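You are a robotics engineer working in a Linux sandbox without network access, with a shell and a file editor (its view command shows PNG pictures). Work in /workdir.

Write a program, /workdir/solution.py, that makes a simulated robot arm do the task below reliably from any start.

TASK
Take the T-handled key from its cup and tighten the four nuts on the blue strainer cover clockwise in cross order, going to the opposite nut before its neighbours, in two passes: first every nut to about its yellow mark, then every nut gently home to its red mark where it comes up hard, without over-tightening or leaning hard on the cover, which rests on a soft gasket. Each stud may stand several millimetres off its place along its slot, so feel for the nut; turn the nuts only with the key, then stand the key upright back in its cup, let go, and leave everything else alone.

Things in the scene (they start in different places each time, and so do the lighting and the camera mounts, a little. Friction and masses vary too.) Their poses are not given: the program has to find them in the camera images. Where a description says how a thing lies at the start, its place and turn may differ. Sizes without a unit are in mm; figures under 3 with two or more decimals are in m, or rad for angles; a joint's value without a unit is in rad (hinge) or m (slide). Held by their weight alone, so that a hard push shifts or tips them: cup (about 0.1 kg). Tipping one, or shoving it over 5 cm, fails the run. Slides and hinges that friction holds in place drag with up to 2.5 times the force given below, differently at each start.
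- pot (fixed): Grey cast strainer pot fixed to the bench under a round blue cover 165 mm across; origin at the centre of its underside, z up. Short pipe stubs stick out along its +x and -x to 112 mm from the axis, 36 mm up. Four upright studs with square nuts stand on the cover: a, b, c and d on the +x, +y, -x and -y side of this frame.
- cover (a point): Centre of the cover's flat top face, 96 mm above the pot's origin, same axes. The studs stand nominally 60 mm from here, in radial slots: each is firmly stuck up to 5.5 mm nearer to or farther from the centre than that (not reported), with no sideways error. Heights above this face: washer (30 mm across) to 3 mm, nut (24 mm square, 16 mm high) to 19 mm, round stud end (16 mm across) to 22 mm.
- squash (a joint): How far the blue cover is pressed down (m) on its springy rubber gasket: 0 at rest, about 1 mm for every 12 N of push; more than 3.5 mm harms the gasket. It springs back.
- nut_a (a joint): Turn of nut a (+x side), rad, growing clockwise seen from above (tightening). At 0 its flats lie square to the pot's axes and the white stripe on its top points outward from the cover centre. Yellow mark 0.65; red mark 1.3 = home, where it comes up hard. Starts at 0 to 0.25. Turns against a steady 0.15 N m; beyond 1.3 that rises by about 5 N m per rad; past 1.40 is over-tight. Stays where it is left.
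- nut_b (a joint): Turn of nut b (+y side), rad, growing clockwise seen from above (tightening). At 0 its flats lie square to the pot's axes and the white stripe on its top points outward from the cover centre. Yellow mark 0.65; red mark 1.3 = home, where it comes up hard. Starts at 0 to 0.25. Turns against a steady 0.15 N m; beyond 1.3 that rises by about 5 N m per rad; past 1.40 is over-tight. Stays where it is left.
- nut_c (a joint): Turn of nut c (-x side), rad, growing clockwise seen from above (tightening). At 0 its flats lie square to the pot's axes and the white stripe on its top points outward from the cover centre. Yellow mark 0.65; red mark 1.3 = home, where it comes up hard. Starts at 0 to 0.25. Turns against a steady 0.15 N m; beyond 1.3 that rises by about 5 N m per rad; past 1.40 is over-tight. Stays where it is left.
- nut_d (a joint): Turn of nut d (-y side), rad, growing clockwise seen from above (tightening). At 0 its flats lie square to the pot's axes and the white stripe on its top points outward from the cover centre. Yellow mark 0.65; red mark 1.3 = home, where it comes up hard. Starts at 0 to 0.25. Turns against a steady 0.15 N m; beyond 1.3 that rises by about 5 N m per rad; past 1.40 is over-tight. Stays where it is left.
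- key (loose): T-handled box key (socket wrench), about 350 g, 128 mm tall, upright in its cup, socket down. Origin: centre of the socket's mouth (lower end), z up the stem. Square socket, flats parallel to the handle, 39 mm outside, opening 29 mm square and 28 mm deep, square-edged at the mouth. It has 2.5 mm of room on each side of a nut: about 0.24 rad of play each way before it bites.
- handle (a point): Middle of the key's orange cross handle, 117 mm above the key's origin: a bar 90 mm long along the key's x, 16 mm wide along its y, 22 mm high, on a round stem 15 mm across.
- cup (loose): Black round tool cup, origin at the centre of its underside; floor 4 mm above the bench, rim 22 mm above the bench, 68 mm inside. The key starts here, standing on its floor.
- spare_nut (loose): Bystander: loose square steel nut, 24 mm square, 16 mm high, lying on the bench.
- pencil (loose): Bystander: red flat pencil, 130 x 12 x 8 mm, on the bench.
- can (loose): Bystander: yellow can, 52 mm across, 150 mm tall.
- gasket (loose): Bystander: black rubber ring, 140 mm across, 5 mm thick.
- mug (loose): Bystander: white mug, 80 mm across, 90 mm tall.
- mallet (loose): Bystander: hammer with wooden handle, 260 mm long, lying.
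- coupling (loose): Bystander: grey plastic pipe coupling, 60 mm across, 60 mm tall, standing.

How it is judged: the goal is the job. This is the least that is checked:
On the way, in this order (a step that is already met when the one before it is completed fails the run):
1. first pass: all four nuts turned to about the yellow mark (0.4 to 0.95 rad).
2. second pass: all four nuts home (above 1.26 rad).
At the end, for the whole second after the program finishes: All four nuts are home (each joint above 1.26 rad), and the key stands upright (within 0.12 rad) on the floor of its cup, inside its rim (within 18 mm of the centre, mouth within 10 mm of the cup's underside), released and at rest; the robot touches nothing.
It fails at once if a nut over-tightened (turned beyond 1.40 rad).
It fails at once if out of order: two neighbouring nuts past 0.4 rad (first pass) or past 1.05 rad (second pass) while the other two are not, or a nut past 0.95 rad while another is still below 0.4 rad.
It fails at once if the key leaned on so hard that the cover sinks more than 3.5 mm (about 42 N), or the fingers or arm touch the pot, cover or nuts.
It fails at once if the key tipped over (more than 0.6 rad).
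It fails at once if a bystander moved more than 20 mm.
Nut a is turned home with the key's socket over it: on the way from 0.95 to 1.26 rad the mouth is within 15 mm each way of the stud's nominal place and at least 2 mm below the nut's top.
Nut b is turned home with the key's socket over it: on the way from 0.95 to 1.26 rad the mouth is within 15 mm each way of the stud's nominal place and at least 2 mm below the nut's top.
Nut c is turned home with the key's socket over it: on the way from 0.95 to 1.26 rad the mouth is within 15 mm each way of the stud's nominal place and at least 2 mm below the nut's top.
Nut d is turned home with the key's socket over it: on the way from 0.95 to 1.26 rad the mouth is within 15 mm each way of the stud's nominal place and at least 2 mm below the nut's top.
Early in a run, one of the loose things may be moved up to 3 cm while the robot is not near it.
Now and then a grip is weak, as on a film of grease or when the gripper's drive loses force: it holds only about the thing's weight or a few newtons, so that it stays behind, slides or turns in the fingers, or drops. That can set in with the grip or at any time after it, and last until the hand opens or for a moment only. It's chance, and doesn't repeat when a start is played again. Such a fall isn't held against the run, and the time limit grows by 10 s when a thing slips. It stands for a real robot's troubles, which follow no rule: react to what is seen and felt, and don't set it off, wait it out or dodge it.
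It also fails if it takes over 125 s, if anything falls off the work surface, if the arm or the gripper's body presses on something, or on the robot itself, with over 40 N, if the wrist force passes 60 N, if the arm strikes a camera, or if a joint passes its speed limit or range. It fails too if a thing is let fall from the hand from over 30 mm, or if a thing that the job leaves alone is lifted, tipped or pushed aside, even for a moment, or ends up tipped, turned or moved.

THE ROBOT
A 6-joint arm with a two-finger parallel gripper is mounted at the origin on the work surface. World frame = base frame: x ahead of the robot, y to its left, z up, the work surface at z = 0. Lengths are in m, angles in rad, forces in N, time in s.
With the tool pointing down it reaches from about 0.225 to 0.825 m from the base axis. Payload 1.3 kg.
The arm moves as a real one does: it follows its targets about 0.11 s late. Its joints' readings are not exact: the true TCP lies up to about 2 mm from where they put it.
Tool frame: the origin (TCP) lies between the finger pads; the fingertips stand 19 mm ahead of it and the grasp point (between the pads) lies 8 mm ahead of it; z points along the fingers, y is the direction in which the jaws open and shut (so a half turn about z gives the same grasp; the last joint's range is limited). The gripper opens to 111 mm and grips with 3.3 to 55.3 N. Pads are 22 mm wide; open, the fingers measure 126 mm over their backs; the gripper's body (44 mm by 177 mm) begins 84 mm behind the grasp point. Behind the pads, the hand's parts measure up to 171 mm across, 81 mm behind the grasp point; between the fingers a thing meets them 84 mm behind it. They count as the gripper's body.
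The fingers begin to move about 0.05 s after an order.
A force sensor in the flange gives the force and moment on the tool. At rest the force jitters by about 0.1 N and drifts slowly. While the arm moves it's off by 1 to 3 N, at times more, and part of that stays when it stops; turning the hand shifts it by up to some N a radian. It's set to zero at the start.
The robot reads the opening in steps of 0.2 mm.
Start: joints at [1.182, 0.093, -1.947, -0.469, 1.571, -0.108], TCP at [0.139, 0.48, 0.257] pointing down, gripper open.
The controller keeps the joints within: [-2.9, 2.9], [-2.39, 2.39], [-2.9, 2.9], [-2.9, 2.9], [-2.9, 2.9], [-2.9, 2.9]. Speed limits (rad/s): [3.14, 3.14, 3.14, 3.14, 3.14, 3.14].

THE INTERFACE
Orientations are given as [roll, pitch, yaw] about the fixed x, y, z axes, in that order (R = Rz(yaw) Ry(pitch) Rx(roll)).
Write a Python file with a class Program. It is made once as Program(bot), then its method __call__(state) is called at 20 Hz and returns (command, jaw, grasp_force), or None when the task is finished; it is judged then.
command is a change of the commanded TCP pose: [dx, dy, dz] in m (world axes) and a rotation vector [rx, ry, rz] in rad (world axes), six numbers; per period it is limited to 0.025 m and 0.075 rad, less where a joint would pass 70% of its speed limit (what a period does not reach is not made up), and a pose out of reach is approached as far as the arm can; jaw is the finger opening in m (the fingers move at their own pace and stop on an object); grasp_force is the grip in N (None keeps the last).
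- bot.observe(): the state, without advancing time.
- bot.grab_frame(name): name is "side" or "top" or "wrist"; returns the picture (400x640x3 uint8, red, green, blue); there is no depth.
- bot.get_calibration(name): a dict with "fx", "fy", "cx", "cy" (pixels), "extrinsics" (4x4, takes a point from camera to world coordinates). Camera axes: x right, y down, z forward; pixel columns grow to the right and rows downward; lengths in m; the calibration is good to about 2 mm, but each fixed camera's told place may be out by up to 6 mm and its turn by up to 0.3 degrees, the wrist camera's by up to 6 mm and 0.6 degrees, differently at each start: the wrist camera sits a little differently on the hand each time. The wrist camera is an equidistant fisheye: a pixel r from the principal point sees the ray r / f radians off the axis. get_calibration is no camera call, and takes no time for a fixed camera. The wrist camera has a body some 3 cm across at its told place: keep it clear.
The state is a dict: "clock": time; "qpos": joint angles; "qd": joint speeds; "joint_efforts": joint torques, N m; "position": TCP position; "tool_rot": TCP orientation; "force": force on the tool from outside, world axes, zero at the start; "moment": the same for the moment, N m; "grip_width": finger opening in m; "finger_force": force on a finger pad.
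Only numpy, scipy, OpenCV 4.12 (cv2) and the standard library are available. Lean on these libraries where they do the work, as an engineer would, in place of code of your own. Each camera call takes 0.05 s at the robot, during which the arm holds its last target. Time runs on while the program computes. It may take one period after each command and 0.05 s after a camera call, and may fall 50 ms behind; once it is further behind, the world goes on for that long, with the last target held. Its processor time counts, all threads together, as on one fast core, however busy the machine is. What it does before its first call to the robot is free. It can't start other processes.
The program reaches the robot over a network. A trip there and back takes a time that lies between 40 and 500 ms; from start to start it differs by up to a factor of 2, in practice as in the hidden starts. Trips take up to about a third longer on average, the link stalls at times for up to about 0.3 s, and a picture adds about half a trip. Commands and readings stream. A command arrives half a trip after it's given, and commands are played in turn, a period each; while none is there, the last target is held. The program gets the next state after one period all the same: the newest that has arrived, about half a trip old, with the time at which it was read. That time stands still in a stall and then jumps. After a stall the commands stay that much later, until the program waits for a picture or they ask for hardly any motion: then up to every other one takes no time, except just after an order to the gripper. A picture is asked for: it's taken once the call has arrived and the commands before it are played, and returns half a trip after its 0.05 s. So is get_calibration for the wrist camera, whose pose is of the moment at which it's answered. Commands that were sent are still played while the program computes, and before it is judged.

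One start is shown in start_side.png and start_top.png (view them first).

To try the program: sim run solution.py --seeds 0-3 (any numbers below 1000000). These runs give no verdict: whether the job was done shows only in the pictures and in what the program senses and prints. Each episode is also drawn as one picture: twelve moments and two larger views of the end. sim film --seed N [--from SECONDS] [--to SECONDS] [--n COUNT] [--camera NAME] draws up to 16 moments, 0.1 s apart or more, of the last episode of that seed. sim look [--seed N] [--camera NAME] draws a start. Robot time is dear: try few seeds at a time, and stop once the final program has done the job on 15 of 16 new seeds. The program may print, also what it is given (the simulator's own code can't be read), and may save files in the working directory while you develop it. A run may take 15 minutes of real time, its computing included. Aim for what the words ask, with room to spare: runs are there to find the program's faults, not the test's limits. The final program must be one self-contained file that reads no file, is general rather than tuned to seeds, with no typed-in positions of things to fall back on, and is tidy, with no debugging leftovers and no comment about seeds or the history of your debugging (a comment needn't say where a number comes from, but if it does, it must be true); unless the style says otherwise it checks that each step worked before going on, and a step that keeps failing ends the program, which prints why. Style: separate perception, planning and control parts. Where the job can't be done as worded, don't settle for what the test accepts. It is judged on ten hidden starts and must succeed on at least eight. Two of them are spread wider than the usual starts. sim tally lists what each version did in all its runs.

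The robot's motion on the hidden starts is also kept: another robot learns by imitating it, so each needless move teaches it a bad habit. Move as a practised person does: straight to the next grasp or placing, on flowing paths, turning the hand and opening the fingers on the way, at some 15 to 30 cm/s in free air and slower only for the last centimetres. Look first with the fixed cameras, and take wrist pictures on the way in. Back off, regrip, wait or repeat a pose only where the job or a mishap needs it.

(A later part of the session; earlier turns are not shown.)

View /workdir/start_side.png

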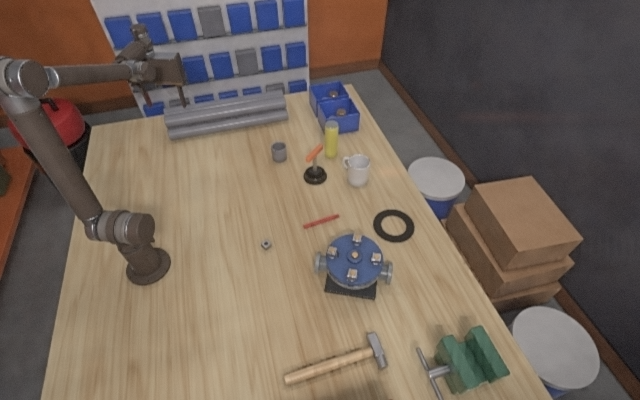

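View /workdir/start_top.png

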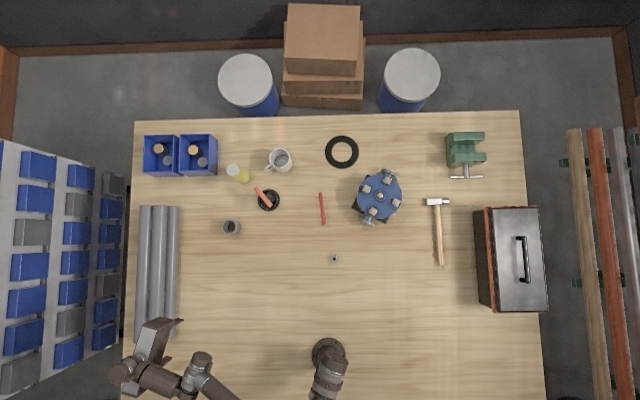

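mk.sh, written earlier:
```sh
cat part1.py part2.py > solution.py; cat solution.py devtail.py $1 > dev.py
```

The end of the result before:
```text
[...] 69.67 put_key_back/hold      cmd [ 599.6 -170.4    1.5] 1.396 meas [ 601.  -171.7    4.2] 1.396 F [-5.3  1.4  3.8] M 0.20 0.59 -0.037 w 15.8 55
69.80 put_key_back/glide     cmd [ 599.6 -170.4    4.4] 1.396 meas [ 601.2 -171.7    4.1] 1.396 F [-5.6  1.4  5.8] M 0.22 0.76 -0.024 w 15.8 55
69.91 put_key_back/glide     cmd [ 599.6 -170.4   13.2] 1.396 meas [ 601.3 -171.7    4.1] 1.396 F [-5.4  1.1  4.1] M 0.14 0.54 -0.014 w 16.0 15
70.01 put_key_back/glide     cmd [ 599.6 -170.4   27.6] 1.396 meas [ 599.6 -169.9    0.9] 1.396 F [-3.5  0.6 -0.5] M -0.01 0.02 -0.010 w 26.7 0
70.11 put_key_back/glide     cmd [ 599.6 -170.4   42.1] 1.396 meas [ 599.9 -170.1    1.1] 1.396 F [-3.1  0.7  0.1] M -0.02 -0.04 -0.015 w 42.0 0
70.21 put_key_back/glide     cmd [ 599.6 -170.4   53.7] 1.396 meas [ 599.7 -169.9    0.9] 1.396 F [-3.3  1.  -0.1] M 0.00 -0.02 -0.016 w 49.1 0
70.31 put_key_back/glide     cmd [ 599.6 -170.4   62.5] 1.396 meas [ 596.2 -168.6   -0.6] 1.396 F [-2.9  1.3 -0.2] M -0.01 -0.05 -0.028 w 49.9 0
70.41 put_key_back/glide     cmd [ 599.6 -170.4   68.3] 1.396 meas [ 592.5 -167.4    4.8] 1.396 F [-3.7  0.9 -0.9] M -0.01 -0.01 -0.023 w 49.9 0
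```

```bash
cd /workdir; cat > v.py <<'E'
from part1 import *
import pickle,glob
np.set_printoptions(precision=4,suppress=True,linewidth=200)
log,pics,cal,lens,told=pickle.load(open('data/r_43114.pkl','rb'))
S=[l[1] for l in log]+[l[1] for l in pickle.load(open('data/p2_4452.pkl','rb'))[0]]
q=np.array([s['qpos'] for s in S]);p=np.array([s['position'] for s in S])
r=p[:,0]*np.cos(q[:,0])+p[:,1]*np.sin(q[:,0]); t=-p[:,0]*np.sin(q[:,0])+p[:,1]*np.cos(q[:,0]);print('tang',t.mean(),t.std())
a=q[:,1];b=a-q[:,2];c=b+q[:,3]-np.pi/2
A=np.c_[np.ones(len(a)),np.sin(a),np.cos(a),np.sin(b),np.cos(b),c]
for y in (r,p[:,2]): x=np.linalg.lstsq(A,y,rcond=None)[0]; print(x,(A@x-y).std())
# boss height
for f in ('data/p1_4198.pkl','data/p1_4382.pkl'):
  lg,pc,top=pickle.load(open(f,'rb'))
  P=Picture(*top,False); cc,cy=find_cover(P,top[1]['extrinsics'],[.52,0],.45); sc=Scene(told,cc,cy)
  for i in (0,4,5,6):
    tag,im,ca,_,bb,e=pc[i]; sc.begin(Picture(im,ca,True),hand_pose(bb),bb['grip_width'])
    if i==0: sc.calibrate_on_fingers(); continue
    sc.see_cover(i==4)
    if i>4:
        c0=np.r_[sc.x[12:14],STUD_Z]; rgb,pts=sc.picture.plan_view(sc.frame('camera'),c0,.025,.0003); cen,s=best_disc(-blueness(rgb),pts,.0003,.009,.0005,.003)
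        e=sc.frame('camera')[:3,3]; d=(e-c0)[:2]; print('boss z',STUD_Z-((cen-c0)[:2]@unit(d))/np.linalg.norm(d)*(e[2]-STUD_Z))
cv2.imwrite('m.png',np.hstack([cv2.resize((255*(p[1][175:255,305:345,::-1]/255)**.6).astype(np.uint8),None,fx=5,fy=10,interpolation=cv2.INTER_CUBIC) for p in pics[2:11]]))
E
python3 v.py; python3 - <<'E'
import pickle,numpy as np
log=pickle.load(open('/workdir/data/r_43114.pkl','rb'))[0]
for a,b in ((33,38.6),(42,47.8),(51,56.2),(59.4,64.2)):
    d=np.array([(l[4]-l[3][3],l[1]['moment'][2]) for l in log if a<l[1]['clock']<b]); d=d[:d[:,0].argmax()+1]
    run=np.median(d[(d[:,0]>1.1)&(d[:,0]<1.45),1]); m=d[:,1]>run+.06; k,c=np.polyfit(d[m&(d[:,0]>1.5),0],d[m&(d[:,0]>1.5),1],1); print(run,k,(run-c)/k,d[-1])
E
```

View /workdir/m.png

```text
tang 0.05403471173776552 0.0008286948613764373
[ 0.1582  0.4106  0.      0.3373  0.     -0.2051] 4.964906154678605e-06
[ 0.0012  0.      0.4106  0.      0.3373 -0.1578] 8.030473168697413e-06
boss z 0.10944349852273214
boss z 0.10828834065357736
boss z 0.10853918626950754
boss z 0.10643956768421134
0.3135115289488309 8.227858496607638 1.5929157411295352 [1.64140114 0.68330967]
0.3168388628538942 8.039353583010444 1.5904287118137292 [1.63881147 0.70185536]
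0.3061219083183685 8.505557679099999 1.5947192042436495 [1.6414118  0.67631582]
0.25915563594834673 8.108959207326386 1.5848006466628226 [1.63098538 0.60800632]
```

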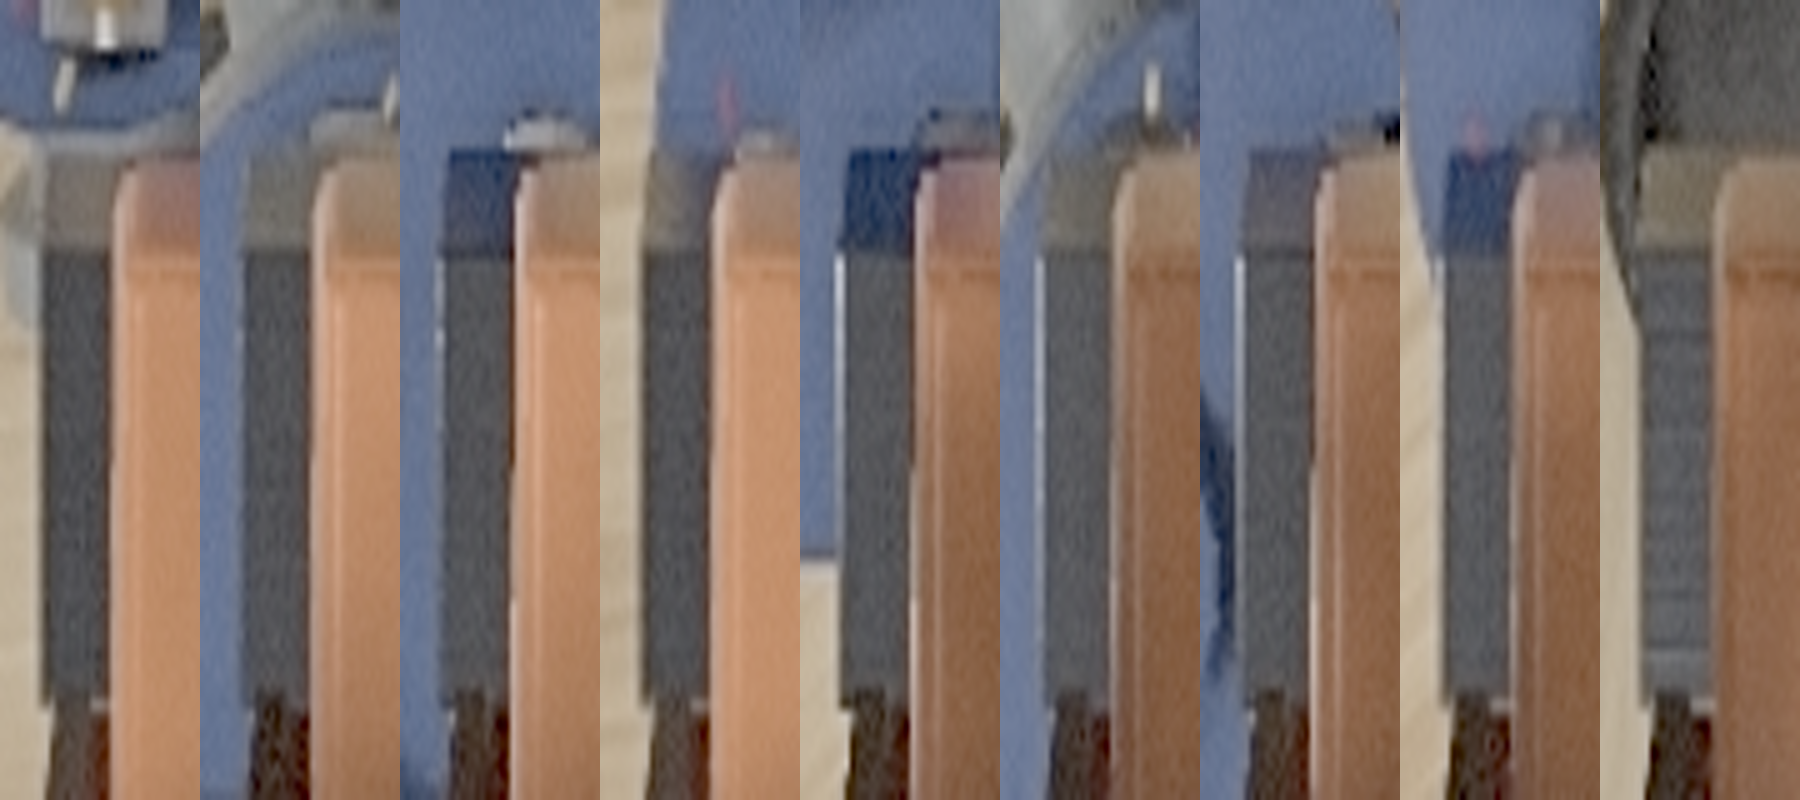

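```bash
cd /workdir; python3 - <<'E'
from ed import Ed
rep=Ed('part1.py')
rep("    def see_standing_key(self, near, reach, height_sigma):","    def see_standing_key(self, near, reach, height_sigma, tilt_sigma):")
rep("        self.held = False\n        self.reset(self.KEY, [*middle[:2], near[2], 0, 0, yaw], [0.01, 0.01, height_sigma, 0.003, 0.003, 0.1])\n        return self.fit(lambda rough: [self.trace_handle(rough)])[\"key\"] >= 24",
"""        self.reset(self.KEY, [*middle[:2], near[2], 0, 0, yaw], [0.01, 0.01, height_sigma, tilt_sigma, tilt_sigma, 0.1])
        agreeing = self.fit(lambda rough: [self.trace_handle(rough)])
        self.mark_clear()
        return agreeing["key"] >= 24""")
rep('''    def take_key(self, hand):''','''    def take_key(self, hand):''')
rep('''        self.reset(self.KEY, [x, 0, z, 0, 0, 0], [0.002, 0.0003, 0.0007, 0.003, 0.005, 0.004])
''','''        self.reset(self.KEY, [x, 0, z, 0, 0, 0], [0.002, 0.0003, 0.0007, 0.003, 0.004, 0.004])

    def leave_key(self, handle):
        """The key is out of the fingers, its handle's middle about at `handle`."""
        self.held = False
        self.reset(self.KEY, [*handle, 0, 0, 0], [0.01] * 3 + [0.1] * 3)
''')
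rep.between("    def loosen(","    # -- what is known","")
rep('''    def trace_handle(self''','''    def check_held_key(self):
        """Search widely for the key in the fingers, and start its estimate afresh if it has moved."""
        points, tangents = joined(handle_outline(self.eye("key"), True), socket_outline())
        _, normals = self.drawn("key", points, tangents)
        slides = np.stack(np.meshgrid(np.arange(-6, 7), 0, np.arange(-22, 13)), -1).reshape(-1, 3) / 1000
        pitches = np.arange(-25, 26) / 100
        key = self.x[self.KEY]
        scores = []
        for pitch in pitches:
            moved = apply(pose(key[:3], key[3:] + [0, pitch, 0]), points) + slides[:, None]
            scores.append(np.sqrt(self.picture.contrast(self.pixels("hand", moved), normals)).mean(1))
        scores = np.array(scores)
        close = np.outer(abs(pitches) < 0.015, abs(slides).max(1) < 0.0015)
        if scores.max() > 1.04 * scores[close].max():
            pitch, slide = np.unravel_index(scores.argmax(), scores.shape)
            self.reset(self.KEY, key + [*slides[slide], 0, pitches[pitch], 0],
                       [0.002, 0.0003, 0.002, 0.003, 0.02, 0.004])
            self.fit(self.trace_held_key)
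            self.mark_clear()

    def trace_handle(self''')
rep("YELLOW, HOME, PLAY = 0.65, 1.30, 0.24","YELLOW, HOME, PLAY = 0.65, 1.30, 0.24\nLAG = 0.27                                        # of a nut behind the hand: the play, and the give of the grip")
rep=Ed('part2.py')
rep.between("START_SAG","def xxxx" if 0 else "class Slip",'''START_SAG = np.array([0.0009, 0.0020, 0.0017])    # the controller's first target less the first reading
WRIST_BACK, WRIST_UP = 0.158, 0.205               # from the TCP to the wrist's pitch axis
BREAKAWAY, BREAKAWAY_LEAN = 0.007, 0.024          # m of lift before the shoulder moves; rad the wrist runs ahead
SENSOR_UP = 0.205                                 # from the TCP to the force sensor
GRIP_FORCE = 55.0
NUT_STIFFNESS = 5.0                               # N m per rad beyond home


''')
s=rep.s; s=s[:s.index("class Slip")]+'''class Arm:
    """Steers the hand, or the key in it, through a link whose readings come late."""

    def __init__(self, state):
        self.readings = deque([state], maxlen=8)
        self.target = pose(state["position"] + START_SAG, yaw_of(hand_pose(state)) * UP)
        self.sent = self.target
        self.jaw = state["grip_width"]
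        self.place, self.stride = np.zeros(4), np.zeros(4)
        self.risen, self.lean = 0.0, 0.0
        self.steer(np.eye(4))

    # -- readings --------------------------------------------------------------
    @property
    def state(self):
        return self.readings[-1]

    def read(self, state):
        if state["clock"] > self.state["clock"]:
            self.readings.append(state)

    def load(self, count):
        """Force and moment, averaged over the last readings."""
        return np.mean([np.r_[state["force"], state["moment"]] for state in list(self.readings)[-count:]], axis=0)

    def as_place(self, T):
        return np.append(T[:3, 3], nearest_turn(yaw_of(T), self.place[3], 2 * np.pi))

    def measured(self):
        return self.as_place(hand_pose(self.state) @ self.tip)

    def has_key(self):
        return self.state["grip_width"] > 0.012

    def grip_is_firm(self):
        return (abs(self.state["grip_width"] - 2 * HANDLE_HALF[1]) < 0.0015
                and self.state["finger_force"] > 0.5 * GRIP_FORCE)

    def touch_point(self, load):
        """Where on the socket's mouth (x, y from its centre) an upward load bears."""
        arm = hand_pose(self.state)[:3, :3] @ (self.tip[:3, 3] - SENSOR_UP * UP)
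        moment = load[3:] - np.cross(arm, load[:3])
        return np.array([-moment[1], moment[0]]) / load[2]

    # -- free motion -----------------------------------------------------------
    def steer(self, tip):
        """From now on, places are those of the frame `tip`, given in the hand."""
        self.tip = tip
        T = self.target @ tip
        self.place = self.as_place(T)
        self.tilt = cv2.Rodrigues(T[:3, :3] @ pose(0, -self.place[3] * UP)[:3, :3])[0].ravel()

    def wrist_correction(self):
        """As a lift starts, friction holds the shoulder and elbow but not the wrist: hold that back too."""
        risen = np.clip(self.risen + self.stride[2], 0.0, BREAKAWAY)
        self.lean = 0.8 * self.lean + BREAKAWAY_LEAN * max(risen - self.risen, 0.0) / BREAKAWAY
        self.risen = risen
        outward = heading(self.state["qpos"][0])
        wrist = self.target[:3, 3] - WRIST_BACK * outward + WRIST_UP * UP
        return pose(wrist, self.lean * np.cross(outward, UP)) @ pose(-wrist)

    def step(self, place):
        self.stride, self.place = place - self.place, np.array(place)
        self.tilt = 0.75 * self.tilt
        self.target = pose(place[:3], self.tilt) @ pose(0, place[3] * UP) @ np.linalg.inv(self.tip)
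        before, self.sent = self.sent, self.wrist_correction() @ self.target
        turn = cv2.Rodrigues(self.sent[:3, :3] @ before[:3, :3].T)[0].ravel()
        yield np.r_[self.sent[:3, 3] - before[:3, 3], turn], self.jaw, GRIP_FORCE

    def hold(self, seconds):
        for _ in range(round(seconds / PERIOD)):
            yield from self.step(self.place)

    def hold_until(self, condition, timeout):
        deadline = self.state["clock"] + timeout
        while not condition() and self.state["clock"] < deadline:
            yield from self.step(self.place)
        return condition()

    def brake(self):
        while abs(self.stride[:3]).max() > 0.001:
            yield from self.step(self.place + 0.6 * self.stride)

    def glide(self, waypoints, end_speed=0.0):
        speed = np.linalg.norm(self.stride * [1, 1, 1, TURN_WEIGHT]) / PERIOD
        for place in plan_path(self.place, speed, waypoints, end_speed):
            yield from self.step(place)

    # -- motion by feel --------------------------------------------------------
    def lower(self, aim, surface_z, speed, lead, touch):
        """Lower towards the place `aim`; returns the load if something is met, None once well past surface_z.

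        The target sinks no more than `lead` below the surface, or below the last reading
        once that is lower, so that a touch that is reported late still presses gently.
        """
        rest = deque([self.load(8)], maxlen=8)
        deadline = self.state["clock"] + 8.0
        while self.state["clock"] < deadline:
            z = self.measured()[2]
            load = self.load(2) - np.median(rest, axis=0)
            if load[2] > touch and self.load(1)[2] - np.median(rest, axis=0)[2] > touch:
                return load
            if z < surface_z - 0.0025:
                return None
            if z > surface_z + 0.003:
                rest.append(self.load(1))
            floor = max(aim[2], min(z, surface_z) - lead)
            place = self.place + 0.3 * (aim - self.place)
            place[2] = self.place[2] - np.clip(0.4 * (self.place[2] - floor), 0.0, speed * PERIOD)
            yield from self.step(place)
        raise Failure("the key does not come down")

    def turn_towards(self, centre, yaw, ease):
        """One period of turning clockwise to `yaw`, slowing over `ease` seconds, while settling on `centre`."""
        rate = min(0.9, -self.stride[3] / PERIOD + 0.2, (self.place[3] - yaw) / ease)
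        position = self.place[:3] + np.clip(0.4 * (centre - self.place[:3]), -0.002, 0.002)
        yield from self.step(np.append(position, self.place[3] - max(rate, 0.0) * PERIOD))

    def turn_to(self, centre, yaw):
        """Turn a free-running nut; returns the torque that it took, or None if none was felt."""
        rest, torques = self.load(6)[5], []
        deadline = self.state["clock"] + 5.0
        while self.state["clock"] < deadline:
            torque = self.load(1)[5] - rest
            if torque > 0.07:
                torques.append(torque)
            if self.place[3] - yaw < 0.02 and len(torques) >= 3:
                return np.median(torques)
            yield from self.turn_towards(centre, yaw, 0.1)
        return None

    def turn_until_hard(self, centre, home_yaw, running):
        """Turn until the nut comes up hard, which is due at about home_yaw; returns whether it did.

        Past home_yaw the target leads the last reading by no more than would take the nut
        a little beyond home. `running` is the free-running torque, until it is felt anew.
        """
        firm, most = 0.10, 0.25                   # N m above the running torque
        level, free = self.load(6)[5] + running, []
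        deadline = self.state["clock"] + 10.0
        while self.state["clock"] < deadline:
            to_go, torque = self.measured()[3] - home_yaw, self.load(2)[5]
            if 0.06 < to_go < 0.30 and torque > level - 0.08:
                free.append(torque)
            rise = torque - (np.median(free) if len(free) >= 3 else level)
            if to_go < 0.06 and rise > firm:
                return True
            if to_go < -0.16:
                return False
            lead = (most - max(rise, 0.0)) / NUT_STIFFNESS
            yield from self.turn_towards(centre, home_yaw + min(-0.02, to_go - lead), 0.2)
        return False


# ----------------------------------------------------------------------------
# The job
# ----------------------------------------------------------------------------
class Slip(Exception):
    """The key is no longer firmly in the fingers."""


class Program:
    def __init__(self, bot):
        self.bot = bot
        self.arm = Arm(bot.observe())
        self.scene = self.lens = None
        self.square = self.order = None           # see plan_nuts
        self.nudge = np.zeros((4, 3))             # where each nut was felt, from where it was seen
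        self.running = np.full(4, 0.15)           # torque that turns each nut
        self.home = set()
        self.slips = 0
        self.watching = False                     # whether the grip should be holding the key
        self.doubt = False                        # whether the key may have moved in the fingers
        self.commands = self.run()

    def __call__(self, state):
        self.arm.read(state)
        try:
            if self.watching and self.watch_key():
                return self.commands.throw(Slip())
            return next(self.commands, None)
        except Failure as failure:
            print("stopped:", failure)
            return None

    def run(self):
        self.survey()
        for step in (self.inspect_cover, self.first_pass, self.check_first_pass, self.second_pass, self.put_key_back):
            yield from self.with_key(step)

    def with_key(self, step):
        """Do a step with the key in hand; after a slip, take the key again and resume."""
        while True:
            try:
                if not self.scene.held:
                    yield from self.fetch_key()
                return (yield from step())
            except Slip:
                self.slips += 1
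                if self.slips > 5:
                    raise Failure("the key keeps slipping") from None
                yield from self.let_go()

    # -- looking and feeling ---------------------------------------------------
    def survey(self):
        self.lens = self.bot.get_calibration("wrist")
        told_mount = np.linalg.inv(hand_pose(self.bot.observe())) @ self.lens["extrinsics"]
        handle_z = CUP_FLOOR + HANDLE_Z
        for name in ("top", "side", "top"):
            calibration = self.bot.get_calibration(name)
            picture, camera = Picture(self.bot.grab_frame(name), calibration, False), calibration["extrinsics"]
            cover = find_cover(picture, camera, REACH_MIDDLE, REACH_HALF)
            handle = find_handle(picture, camera, np.r_[REACH_MIDDLE, handle_z + 0.008], REACH_HALF)
            if cover and handle:
                self.scene = Scene(told_mount, *cover)
                self.scene.leave_key([*handle[0][:2], handle_z], handle[1])
                return
        raise Failure("the fixed cameras do not show both the cover and the key")

    def look(self, settle):
        yield from self.arm.hold(settle)
        picture = Picture(self.bot.grab_frame("wrist"), self.lens, True)
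        self.arm.read(self.bot.observe())
        self.scene.begin(picture, hand_pose(self.arm.state), self.arm.state["grip_width"])

    def look_at_cover(self, first=False):
        """Update the cover and the key in the hand; returns the turns of the nuts in sight."""
        yield from self.look(0.3)
        self.scene.check_held_key()
        seen = self.scene.see_cover(first)
        self.steer_key()
        self.doubt = False
        turns = {nut: self.scene.read_turn(nut) for nut in seen}
        return {nut: turn for nut, turn in turns.items() if turn is not None}

    def watch_key(self):
        """Follow the nut being turned; returns whether the key is lost or must be gripped anew."""
        arm = self.arm
        now = arm.measured()
        nut = self.nut_in(now)
        if arm.grip_is_firm():
            if nut is not None:
                turn = self.key_yaw(0.0) - now[3] - LAG
                if turn > self.scene.nut_turn[nut] + 0.002:
                    self.scene.nut_turn[nut] = turn
                    self.nudge[nut, :2] += 0.3 * (now[:2] - self.axis(nut)[:2])
            return False
        self.doubt = True
        leaving_cup = len(self.home) < 4 and self.over_cup()
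        return not arm.has_key() or leaving_cup or (nut is not None and nut == self.nut_in(arm.place))

    def steer_key(self):
        self.arm.steer(self.scene.key @ pose(-HANDLE_Z * UP))

    def key_yaw(self, turn):
        return self.scene.pot_yaw + self.square - turn

    def axis(self, nut):
        return self.scene.stud(nut) + self.nudge[nut]

    def nut_in(self, place):
        """The nut inside the socket at this place, if any."""
        for nut in range(4):
            offset = place[:3] - self.axis(nut)
            if self.order and np.linalg.norm(offset[:2]) < 0.008 and offset[2] < NUT_Z - 0.002:
                return nut
        return None

    def over_cup(self):
        return np.linalg.norm(self.arm.place[:2] - self.scene.cup[:2]) < 0.05

    # -- taking and leaving the key --------------------------------------------
    def fetch_key(self):
        arm, scene = self.arm, self.scene
        first = self.slips == 0
        near = scene.key[:3, 3]
        x, y, z, yaw = arm.place
        arm.jaw = 0.07
        if first:
            yaw = grasp_yaw(near, yaw_of(scene.key), yaw)
            way = [(*near[:2], near[2] + 0.11, yaw, FAST)]
        else:
            way = [(x, y, max(z, near[2] + 0.07), yaw, HOP)]
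        yield from arm.glide([*way, (*near[:2], near[2] + 0.07, yaw, FAST)])
        for _ in range(3):
            yield from self.look(0.15)
            if first:
                scene.calibrate_on_fingers()
            if scene.see_standing_key(near, 0.08, *((0.001, 0.003) if first else (0.01, 0.03))):
                break
        else:
            raise Failure("no upright key in sight")
        x, y, z = scene.key[:3, 3]
        if first and not scene.see_cup([x, y], 10):
            scene.x[Scene.CUP] = x, y
        yaw = nearest_turn(yaw_of(scene.key), yaw, np.pi)
        arm.jaw = 0.045
        yield from arm.glide([(x, y, z + 0.06, yaw, HOP), (x, y, z + 0.03, yaw, HOP), (x, y, z + GRIP_DEPTH, yaw, 0.08)])
        arm.jaw = 0.0
        if not (yield from arm.hold_until(arm.grip_is_firm, 2.0)):
            raise Slip
        scene.take_key(hand_pose(arm.state))
        self.steer_key()
        self.watching, self.doubt = True, True

    def let_go(self):
        """After a slip: stand the key on what is under it if it is still in the fingers, and open them."""
        arm, scene = self.arm, self.scene
        self.watching = False
        if scene.held:
            mouth = arm.measured()[:3]
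            yield from arm.brake()
            nut = self.nut_in(arm.place)
            if arm.has_key() and nut is not None:
                mouth = self.axis(nut)
                yield from self.stand_key(mouth + WASHER_Z * UP, arm.place[3] + PLAY / 2)
            elif arm.has_key():
                mouth = scene.cup
                yield from self.lower_into_cup()
            on_cover = np.linalg.norm(mouth[:2] - scene.x[Scene.POT][:2]) < COVER_R
            scene.leave_key([*mouth[:2], (WASHER_Z if on_cover else CUP_FLOOR) + HANDLE_Z], arm.place[3])
        yield from self.open_fingers()

    def open_fingers(self):
        self.arm.jaw = 0.06
        self.arm.steer(np.eye(4))
        yield from self.arm.hold(0.2)

    def stand_key(self, floor, yaw):
        """Lower the key until it is felt to stand; returns how far above `floor` that was."""
        aim = np.append(floor - 0.006 * UP, yaw)
        yield from self.arm.lower(aim, floor[2], SLOW, lead=0.0035, touch=2.5)
        return self.arm.measured()[2] - floor[2]

    def lower_into_cup(self):
        arm = self.arm
        x, y, _ = self.scene.cup
        _, _, z, yaw = arm.place
        low = CUP_RIM + 0.006
        if z > low + 0.01:
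            yield from arm.glide([(x, y, z - 0.01, yaw, HOP), (x, y, (z + low) / 2, yaw, HOP), (x, y, low, yaw, 0.08)], SLOW)
        return (yield from self.stand_key(self.scene.cup + CUP_FLOOR * UP, yaw))

    def way_up(self, height):
        """Waypoints that lift the key straight off whatever it is on, easing it back off a nut's flats."""
        x, y, z, yaw = self.arm.place
        nut = self.nut_in(self.arm.place)
        if nut is not None:
            yaw = max(yaw, self.key_yaw(self.scene.nut_turn[nut] + 0.03))
            return [(x, y, z + 0.002, yaw, SLOW), (x, y, NUT_Z - 0.001, yaw, 0.06), (x, y, height, yaw, HOP)]
        if z < CUP_RIM:
            return [(x, y, CUP_RIM + 0.008, yaw, 0.08), (x, y, height, yaw, FAST)]
        return [(x, y, max(z, height), yaw, HOP)]

    def put_key_back(self):
        arm, scene = self.arm, self.scene
        for _ in range(3):
            way = self.way_up(HOP_Z) if not self.over_cup() else self.way_up(0.08)
            yaw = way[-1][3]
            yield from arm.glide([*way, (*scene.cup[:2], max(way[-1][2], CARRY_Z), yaw, FAST), (*scene.cup[:2], 0.105, yaw, HOP)])
            yield from self.look(0.15)
            scene.check_held_key()
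            self.steer_key()
            if scene.see_cup(scene.cup, 32) and (yield from self.lower_into_cup()) < 0.008:
                break
        else:
            raise Failure("the key does not go into its cup")
        self.watching = False
        handle = scene.cup + (CUP_FLOOR + HANDLE_Z) * UP
        scene.leave_key(handle, arm.place[3])
        yield from self.open_fingers()
        yield from arm.glide([(*arm.place[:2], handle[2] + 0.07, arm.place[3], HOP)])
        yield from self.look(0.0)
        if not scene.see_standing_key(handle, 0.06, 0.003, 0.01):
            raise Failure("the key is not seen upright in its cup")
        if np.linalg.norm(scene.key[:3, 3] - handle) > 0.015:
            raise Slip

    # -- the nuts --------------------------------------------------------------
    def view_nut(self, nut, height):
        """Stop just short of a nut, where the camera sees it past the key."""
        yaw = self.key_yaw(self.scene.nut_turn[nut])
        x, y, _ = self.axis(nut) - 0.038 * heading(yaw)
        yield from self.arm.glide([*self.way_up(height), (x, y, height, yaw, FAST), (x, y, HOP_Z - 0.004, yaw, 0.1)])

    def inspect_cover(self):
        scene = self.scene
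        self.square, order = plan_nuts(scene.x[Scene.POT], scene.pot_yaw, self.arm.place[3])
        yield from self.view_nut(order[0], CARRY_Z)
        turns = {}
        for attempt in range(3):
            turns.update((yield from self.look_at_cover(first=True)))
            if len(turns) >= 3:
                break
        else:
            raise Failure("the nuts are not seen")
        for nut, turn in turns.items():
            scene.nut_turn[nut] = np.clip(turn, 0.0, 0.25)
        self.order = order

    def move_over(self, nut, stop):
        arm = self.arm
        x, y, _ = self.axis(nut)
        yaw = self.key_yaw(self.scene.nut_turn[nut])
        way = self.way_up(HOP_Z if arm.place[2] > CUP_RIM else CARRY_Z) if arm.place[2] < HOVER_Z else []
        if way or np.linalg.norm(arm.place[:2] - (x, y)) > 0.002:
            height = way[-1][2] if way else arm.place[2]
            yield from arm.glide([*way, (x, y, height, yaw, HOP), (x, y, HOVER_Z, yaw, 0.08)], 0.0 if stop else FEEL)

    def seat(self, nut):
        """Bring the socket down over a nut. If it lands on it: look again, and shift to where it touched."""
        arm, scene = self.arm, self.scene
        if self.nut_in(arm.place) == nut:
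            return
        yield from self.move_over(nut, stop=self.doubt)
        if self.doubt:
            yield from self.look_at_cover()
        for attempt in range(6):
            aim = np.append(self.axis(nut) + SEATED_Z * UP, self.key_yaw(scene.nut_turn[nut]))
            load = yield from arm.lower(aim, NUT_Z + self.axis(nut)[2], FEEL, lead=0.005, touch=4.5)
            if load is None:
                return
            touch, touch_z = arm.touch_point(load), arm.measured()[2]
            if attempt % 3 == 1 or abs(touch_z - NUT_Z) > 0.004:
                yield from self.view_nut(nut, max(HOP_Z, touch_z + 0.02))
                turns = yield from self.look_at_cover()
                scene.nut_turn[nut] = turns.get(nut, scene.nut_turn[nut])
                self.nudge[nut] = 0.0
                yield from self.move_over(nut, stop=False)
            else:
                x, y, _, yaw = arm.place
                self.nudge[nut, :2] += 0.003 * unit(touch)
                yield from arm.glide([(x, y, touch_z + 0.006, yaw, SLOW), (*self.axis(nut)[:2], touch_z + 0.006, yaw, SLOW)])
                yield from arm.hold_until(lambda: arm.measured()[2] > touch_z + 0.003, 2.0)
        raise Failure("the key does not go onto a nut")

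    def first_pass(self):
        for nut in self.order:
            if self.scene.nut_turn[nut] < YELLOW - 0.15:
                yield from self.seat(nut)
                torque = yield from self.arm.turn_to(self.axis(nut) + SEATED_Z * UP, self.key_yaw(YELLOW + LAG))
                if torque is None:
                    raise Failure("a nut gives no resistance")
                self.running[nut] = torque

    def check_first_pass(self):
        """On the way in to the second pass, see that the nuts stand near their yellow marks."""
        for _ in range(2):
            yield from self.first_pass()
            yield from self.move_over(self.order[0], stop=True)
            turns = yield from self.look_at_cover()
            behind = {nut: turn for nut, turn in turns.items() if turn < YELLOW - 0.2}
            if not behind:
                return
            self.scene.nut_turn[list(behind)] = list(behind.values())
        raise Failure("a nut stays short of its yellow mark")

    def second_pass(self):
        for nut in self.order:
            if nut not in self.home:
                yield from self.seat(nut)
                centre, yaw = self.axis(nut) + SEATED_Z * UP, self.key_yaw(HOME + LAG)
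                if not (yield from self.arm.turn_until_hard(centre, yaw, self.running[nut])):
                    raise Failure("a nut does not come up hard at its red mark")
                self.home.add(nut)
'''
open('part2.py','w').write(s)
rep=Ed('part2.py')
rep("FAST, HOP, SLOW = 0.30, 0.18, 0.04                # m/s","FAST, HOP, SLOW, FEEL = 0.30, 0.18, 0.04, 0.025   # m/s")
rep("GRIP_DEPTH = 0.003 ","REACH_MIDDLE, REACH_HALF = (0.52, 0.0), 0.45       # the part of the bench that is searched\nGRIP_DEPTH = 0.003 ")
rep('''            yaw = max(yaw, self.key_yaw(self.scene.nut_turn[nut] + 0.03))''','''            turn = max(self.scene.nut_turn[nut], self.key_yaw(0.0) - yaw - LAG)
            yaw = max(yaw, self.key_yaw(turn + 0.03))''')
rep=Ed('part1.py')
rep("def leave_key(self, handle):","def leave_key(self, handle, yaw):")
rep("[*handle, 0, 0, 0]","[*handle, 0, 0, yaw]")
E
cat > stats.py <<'E'
import pickle,sys,numpy as np
np.set_printoptions(precision=1,suppress=True,linewidth=220)
for i in sys.argv[1:]:
    log,pics,cal,lens,told=pickle.load(open(f'data/r_{i}.pkl','rb'))
    t=np.array([l[1]['clock'] for l in log]); M=np.array([l[3] for l in log]); C=np.array([l[2] for l in log]); y0=np.array([l[4] for l in log])
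    F=np.array([np.r_[l[1]['force'],l[1]['moment']] for l in log]); w=np.array([l[1]['grip_width'] for l in log]);ff=np.array([l[1]['finger_force'] for l in log])
    xs=[p[4] for p in pics if p[4]]
    print(i,'T %.1f'%t[-1],'pics',len(pics),'trip~%.2f'%(pics[0][2]['clock']/2.2),'cupshift',(xs[-1][0][26:]-xs[1][0][26:])*1e3,'potshift',(xs[-1][0][12:14]-xs[2][0][12:14])*1e3 if len(xs)>2 else '')
    x=xs[-1][0]; pot=x[12:14]
    ins=(M[:,2]<.1155)&(np.linalg.norm(M[:,:2]-pot,axis=1)<.075)&(w<.02)
    e=np.flatnonzero(np.diff(ins.astype(int)))
    for a,b in zip(e[::2],e[1::2]):
        ang=y0[a:b]-M[a:b,3]; k=a+ang.argmax(); f=F[a:b+3]-np.median(F[a-6:a],0); mid=slice(max(a,k-8),k)
        c=M[mid,:2].mean(0); tq=f[:k-a+1,5]; run=np.median(tq[tq>.07]) if (tq>.07).any() else 0
        bite=ang[:k-a+1][tq>run/2][0] if run else 0
        print('  t%5.1f in %.2f bite %.2f max %.3f run %.2f pk %.2f'%(t[a],ang[0],bite,ang.max(),run,tq.max()),'track',(M[a+1,:2]-C[a+1,:2])*1e3,'centre-entry',(c-M[a+1,:2])*1e3,'centre',(c-pot)*1e3,'z %.1f'%(M[k,2]*1e3),'Fin %.1f Fturn %.1f Fz %.1f Fout %.1f'%(np.linalg.norm(f[:8,:3],axis=1).max(),np.linalg.norm(f[:k-a+1,:2],axis=1).max(),f[:,2].max(),np.linalg.norm(f[k-a+5:,:2],axis=1).max(initial=0)))
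E
cat >> devtail.py <<'E'
_rt=Scene.read_turn
def _r(s,n):
    r=_rt(s,n); s.reads=getattr(s,'reads',[])+['%d:%s/%.2f'%(n,'-' if r is None else '%.2f'%r,s.nut_turn[n])]; return r
Scene.read_turn=_r
_ck=Scene.check_held_key
def _c(s):
    a=s.x[s.KEY].copy(); _ck(s)
    if abs(a-s.x[s.KEY]).max()>1e-6: print('key moved',(a*1e3).round(1),(s.x[s.KEY]*1e3).round(1))
Scene.check_held_key=_c
_lg=_P.let_go
def let_go(s):
    st=s.arm.state; print('SLIP t=%.1f w=%.1f f=%.1f'%(st['clock'],st['grip_width']*1e3,st['finger_force']),s.arm.measured().round(3),s.log[-1][0]); yield from _lg(s)
_P.let_go=let_go
_tp=Arm.touch_point
def _t(s,l):
    r=_tp(s,l); print('BLOCKED t=%.1f'%s.state['clock'],l.round(2),(r*1e3).round(1),s.measured().round(4)); return r
Arm.touch_point=_t
E
sed -i "s/print('id',s.id,'t',st\['clock'\])/print('id',s.id,'t',st['clock'],*getattr(sc,'reads',[]))/" devtail.py
sh mk.sh; sim run dev.py --seeds 2-3
```

```text
seed 2: ran (40.36 s, 0.69 s of it while the program computed)
  peaks (forces smoothed over 0.04 s; joint_speed as a share of its limit): {'wrist_N': 9.8, 'joint_speed': 0.35}
  printed:
    key moved [-0.8  0.1 -3.2 -0.9 -2.  -1.3] [ 3.00e-01 -1.00e-01 -1.00e-01 -6.00e-01  2.46e+02 -1.10e+00]
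    BLOCKED t=28.9 [-0.83 -0.    5.41 -0.15  0.06 -0.02] [-6.9 -0.2] [ 0.4795  0.1446  0.1185 -0.5739]
    BLOCKED t=30.7 [-1.04 -0.05  4.53 -0.12  0.05 -0.03] [14.1  3.9] [ 0.4779  0.1444  0.1185 -0.5757]
    key moved [ 3.000e-01 -2.000e-01 -0.000e+00 -3.000e-01  2.464e+02 -8.000e-01] [-7.100e+00 -0.000e+00 -6.000e+00 -1.000e-01  1.925e+02  7.000e-01]
    stopped: a nut does not come up hard at its red mark
    id 43114 t 38.5417 0:0.21/0.12 1:0.09/0.12 2:0.16/0.12 3:0.25/0.12 0:0.60/0.60 1:0.63/0.63 3:0.61/0.63 0:0.57/0.60 1:0.63/0.63 3:0.62/0.63
seed 3: ran (30.3 s, 0.23 s of it while the program computed)
  peaks (forces smoothed over 0.04 s; joint_speed as a share of its limit): {'wrist_N': 6.95, 'joint_speed': 0.4}
  printed:
    BLOCKED t=9.9 [-0.76  0.35  5.54  0.11  0.28  0.02] [-8.6  1.6] [ 0.4984 -0.1882  0.1143  0.2285]
    stopped: a nut gives no resistance
    id 44522 t 28.7667 0:0.16/0.12 1:0.19/0.12 2:0.24/0.12 3:0.09/0.12
seed 2 drawn, picture: /workdir/pics/film_9_2.png
seed 3 drawn, picture: /workdir/pics/film_9_3.png
2 run
```

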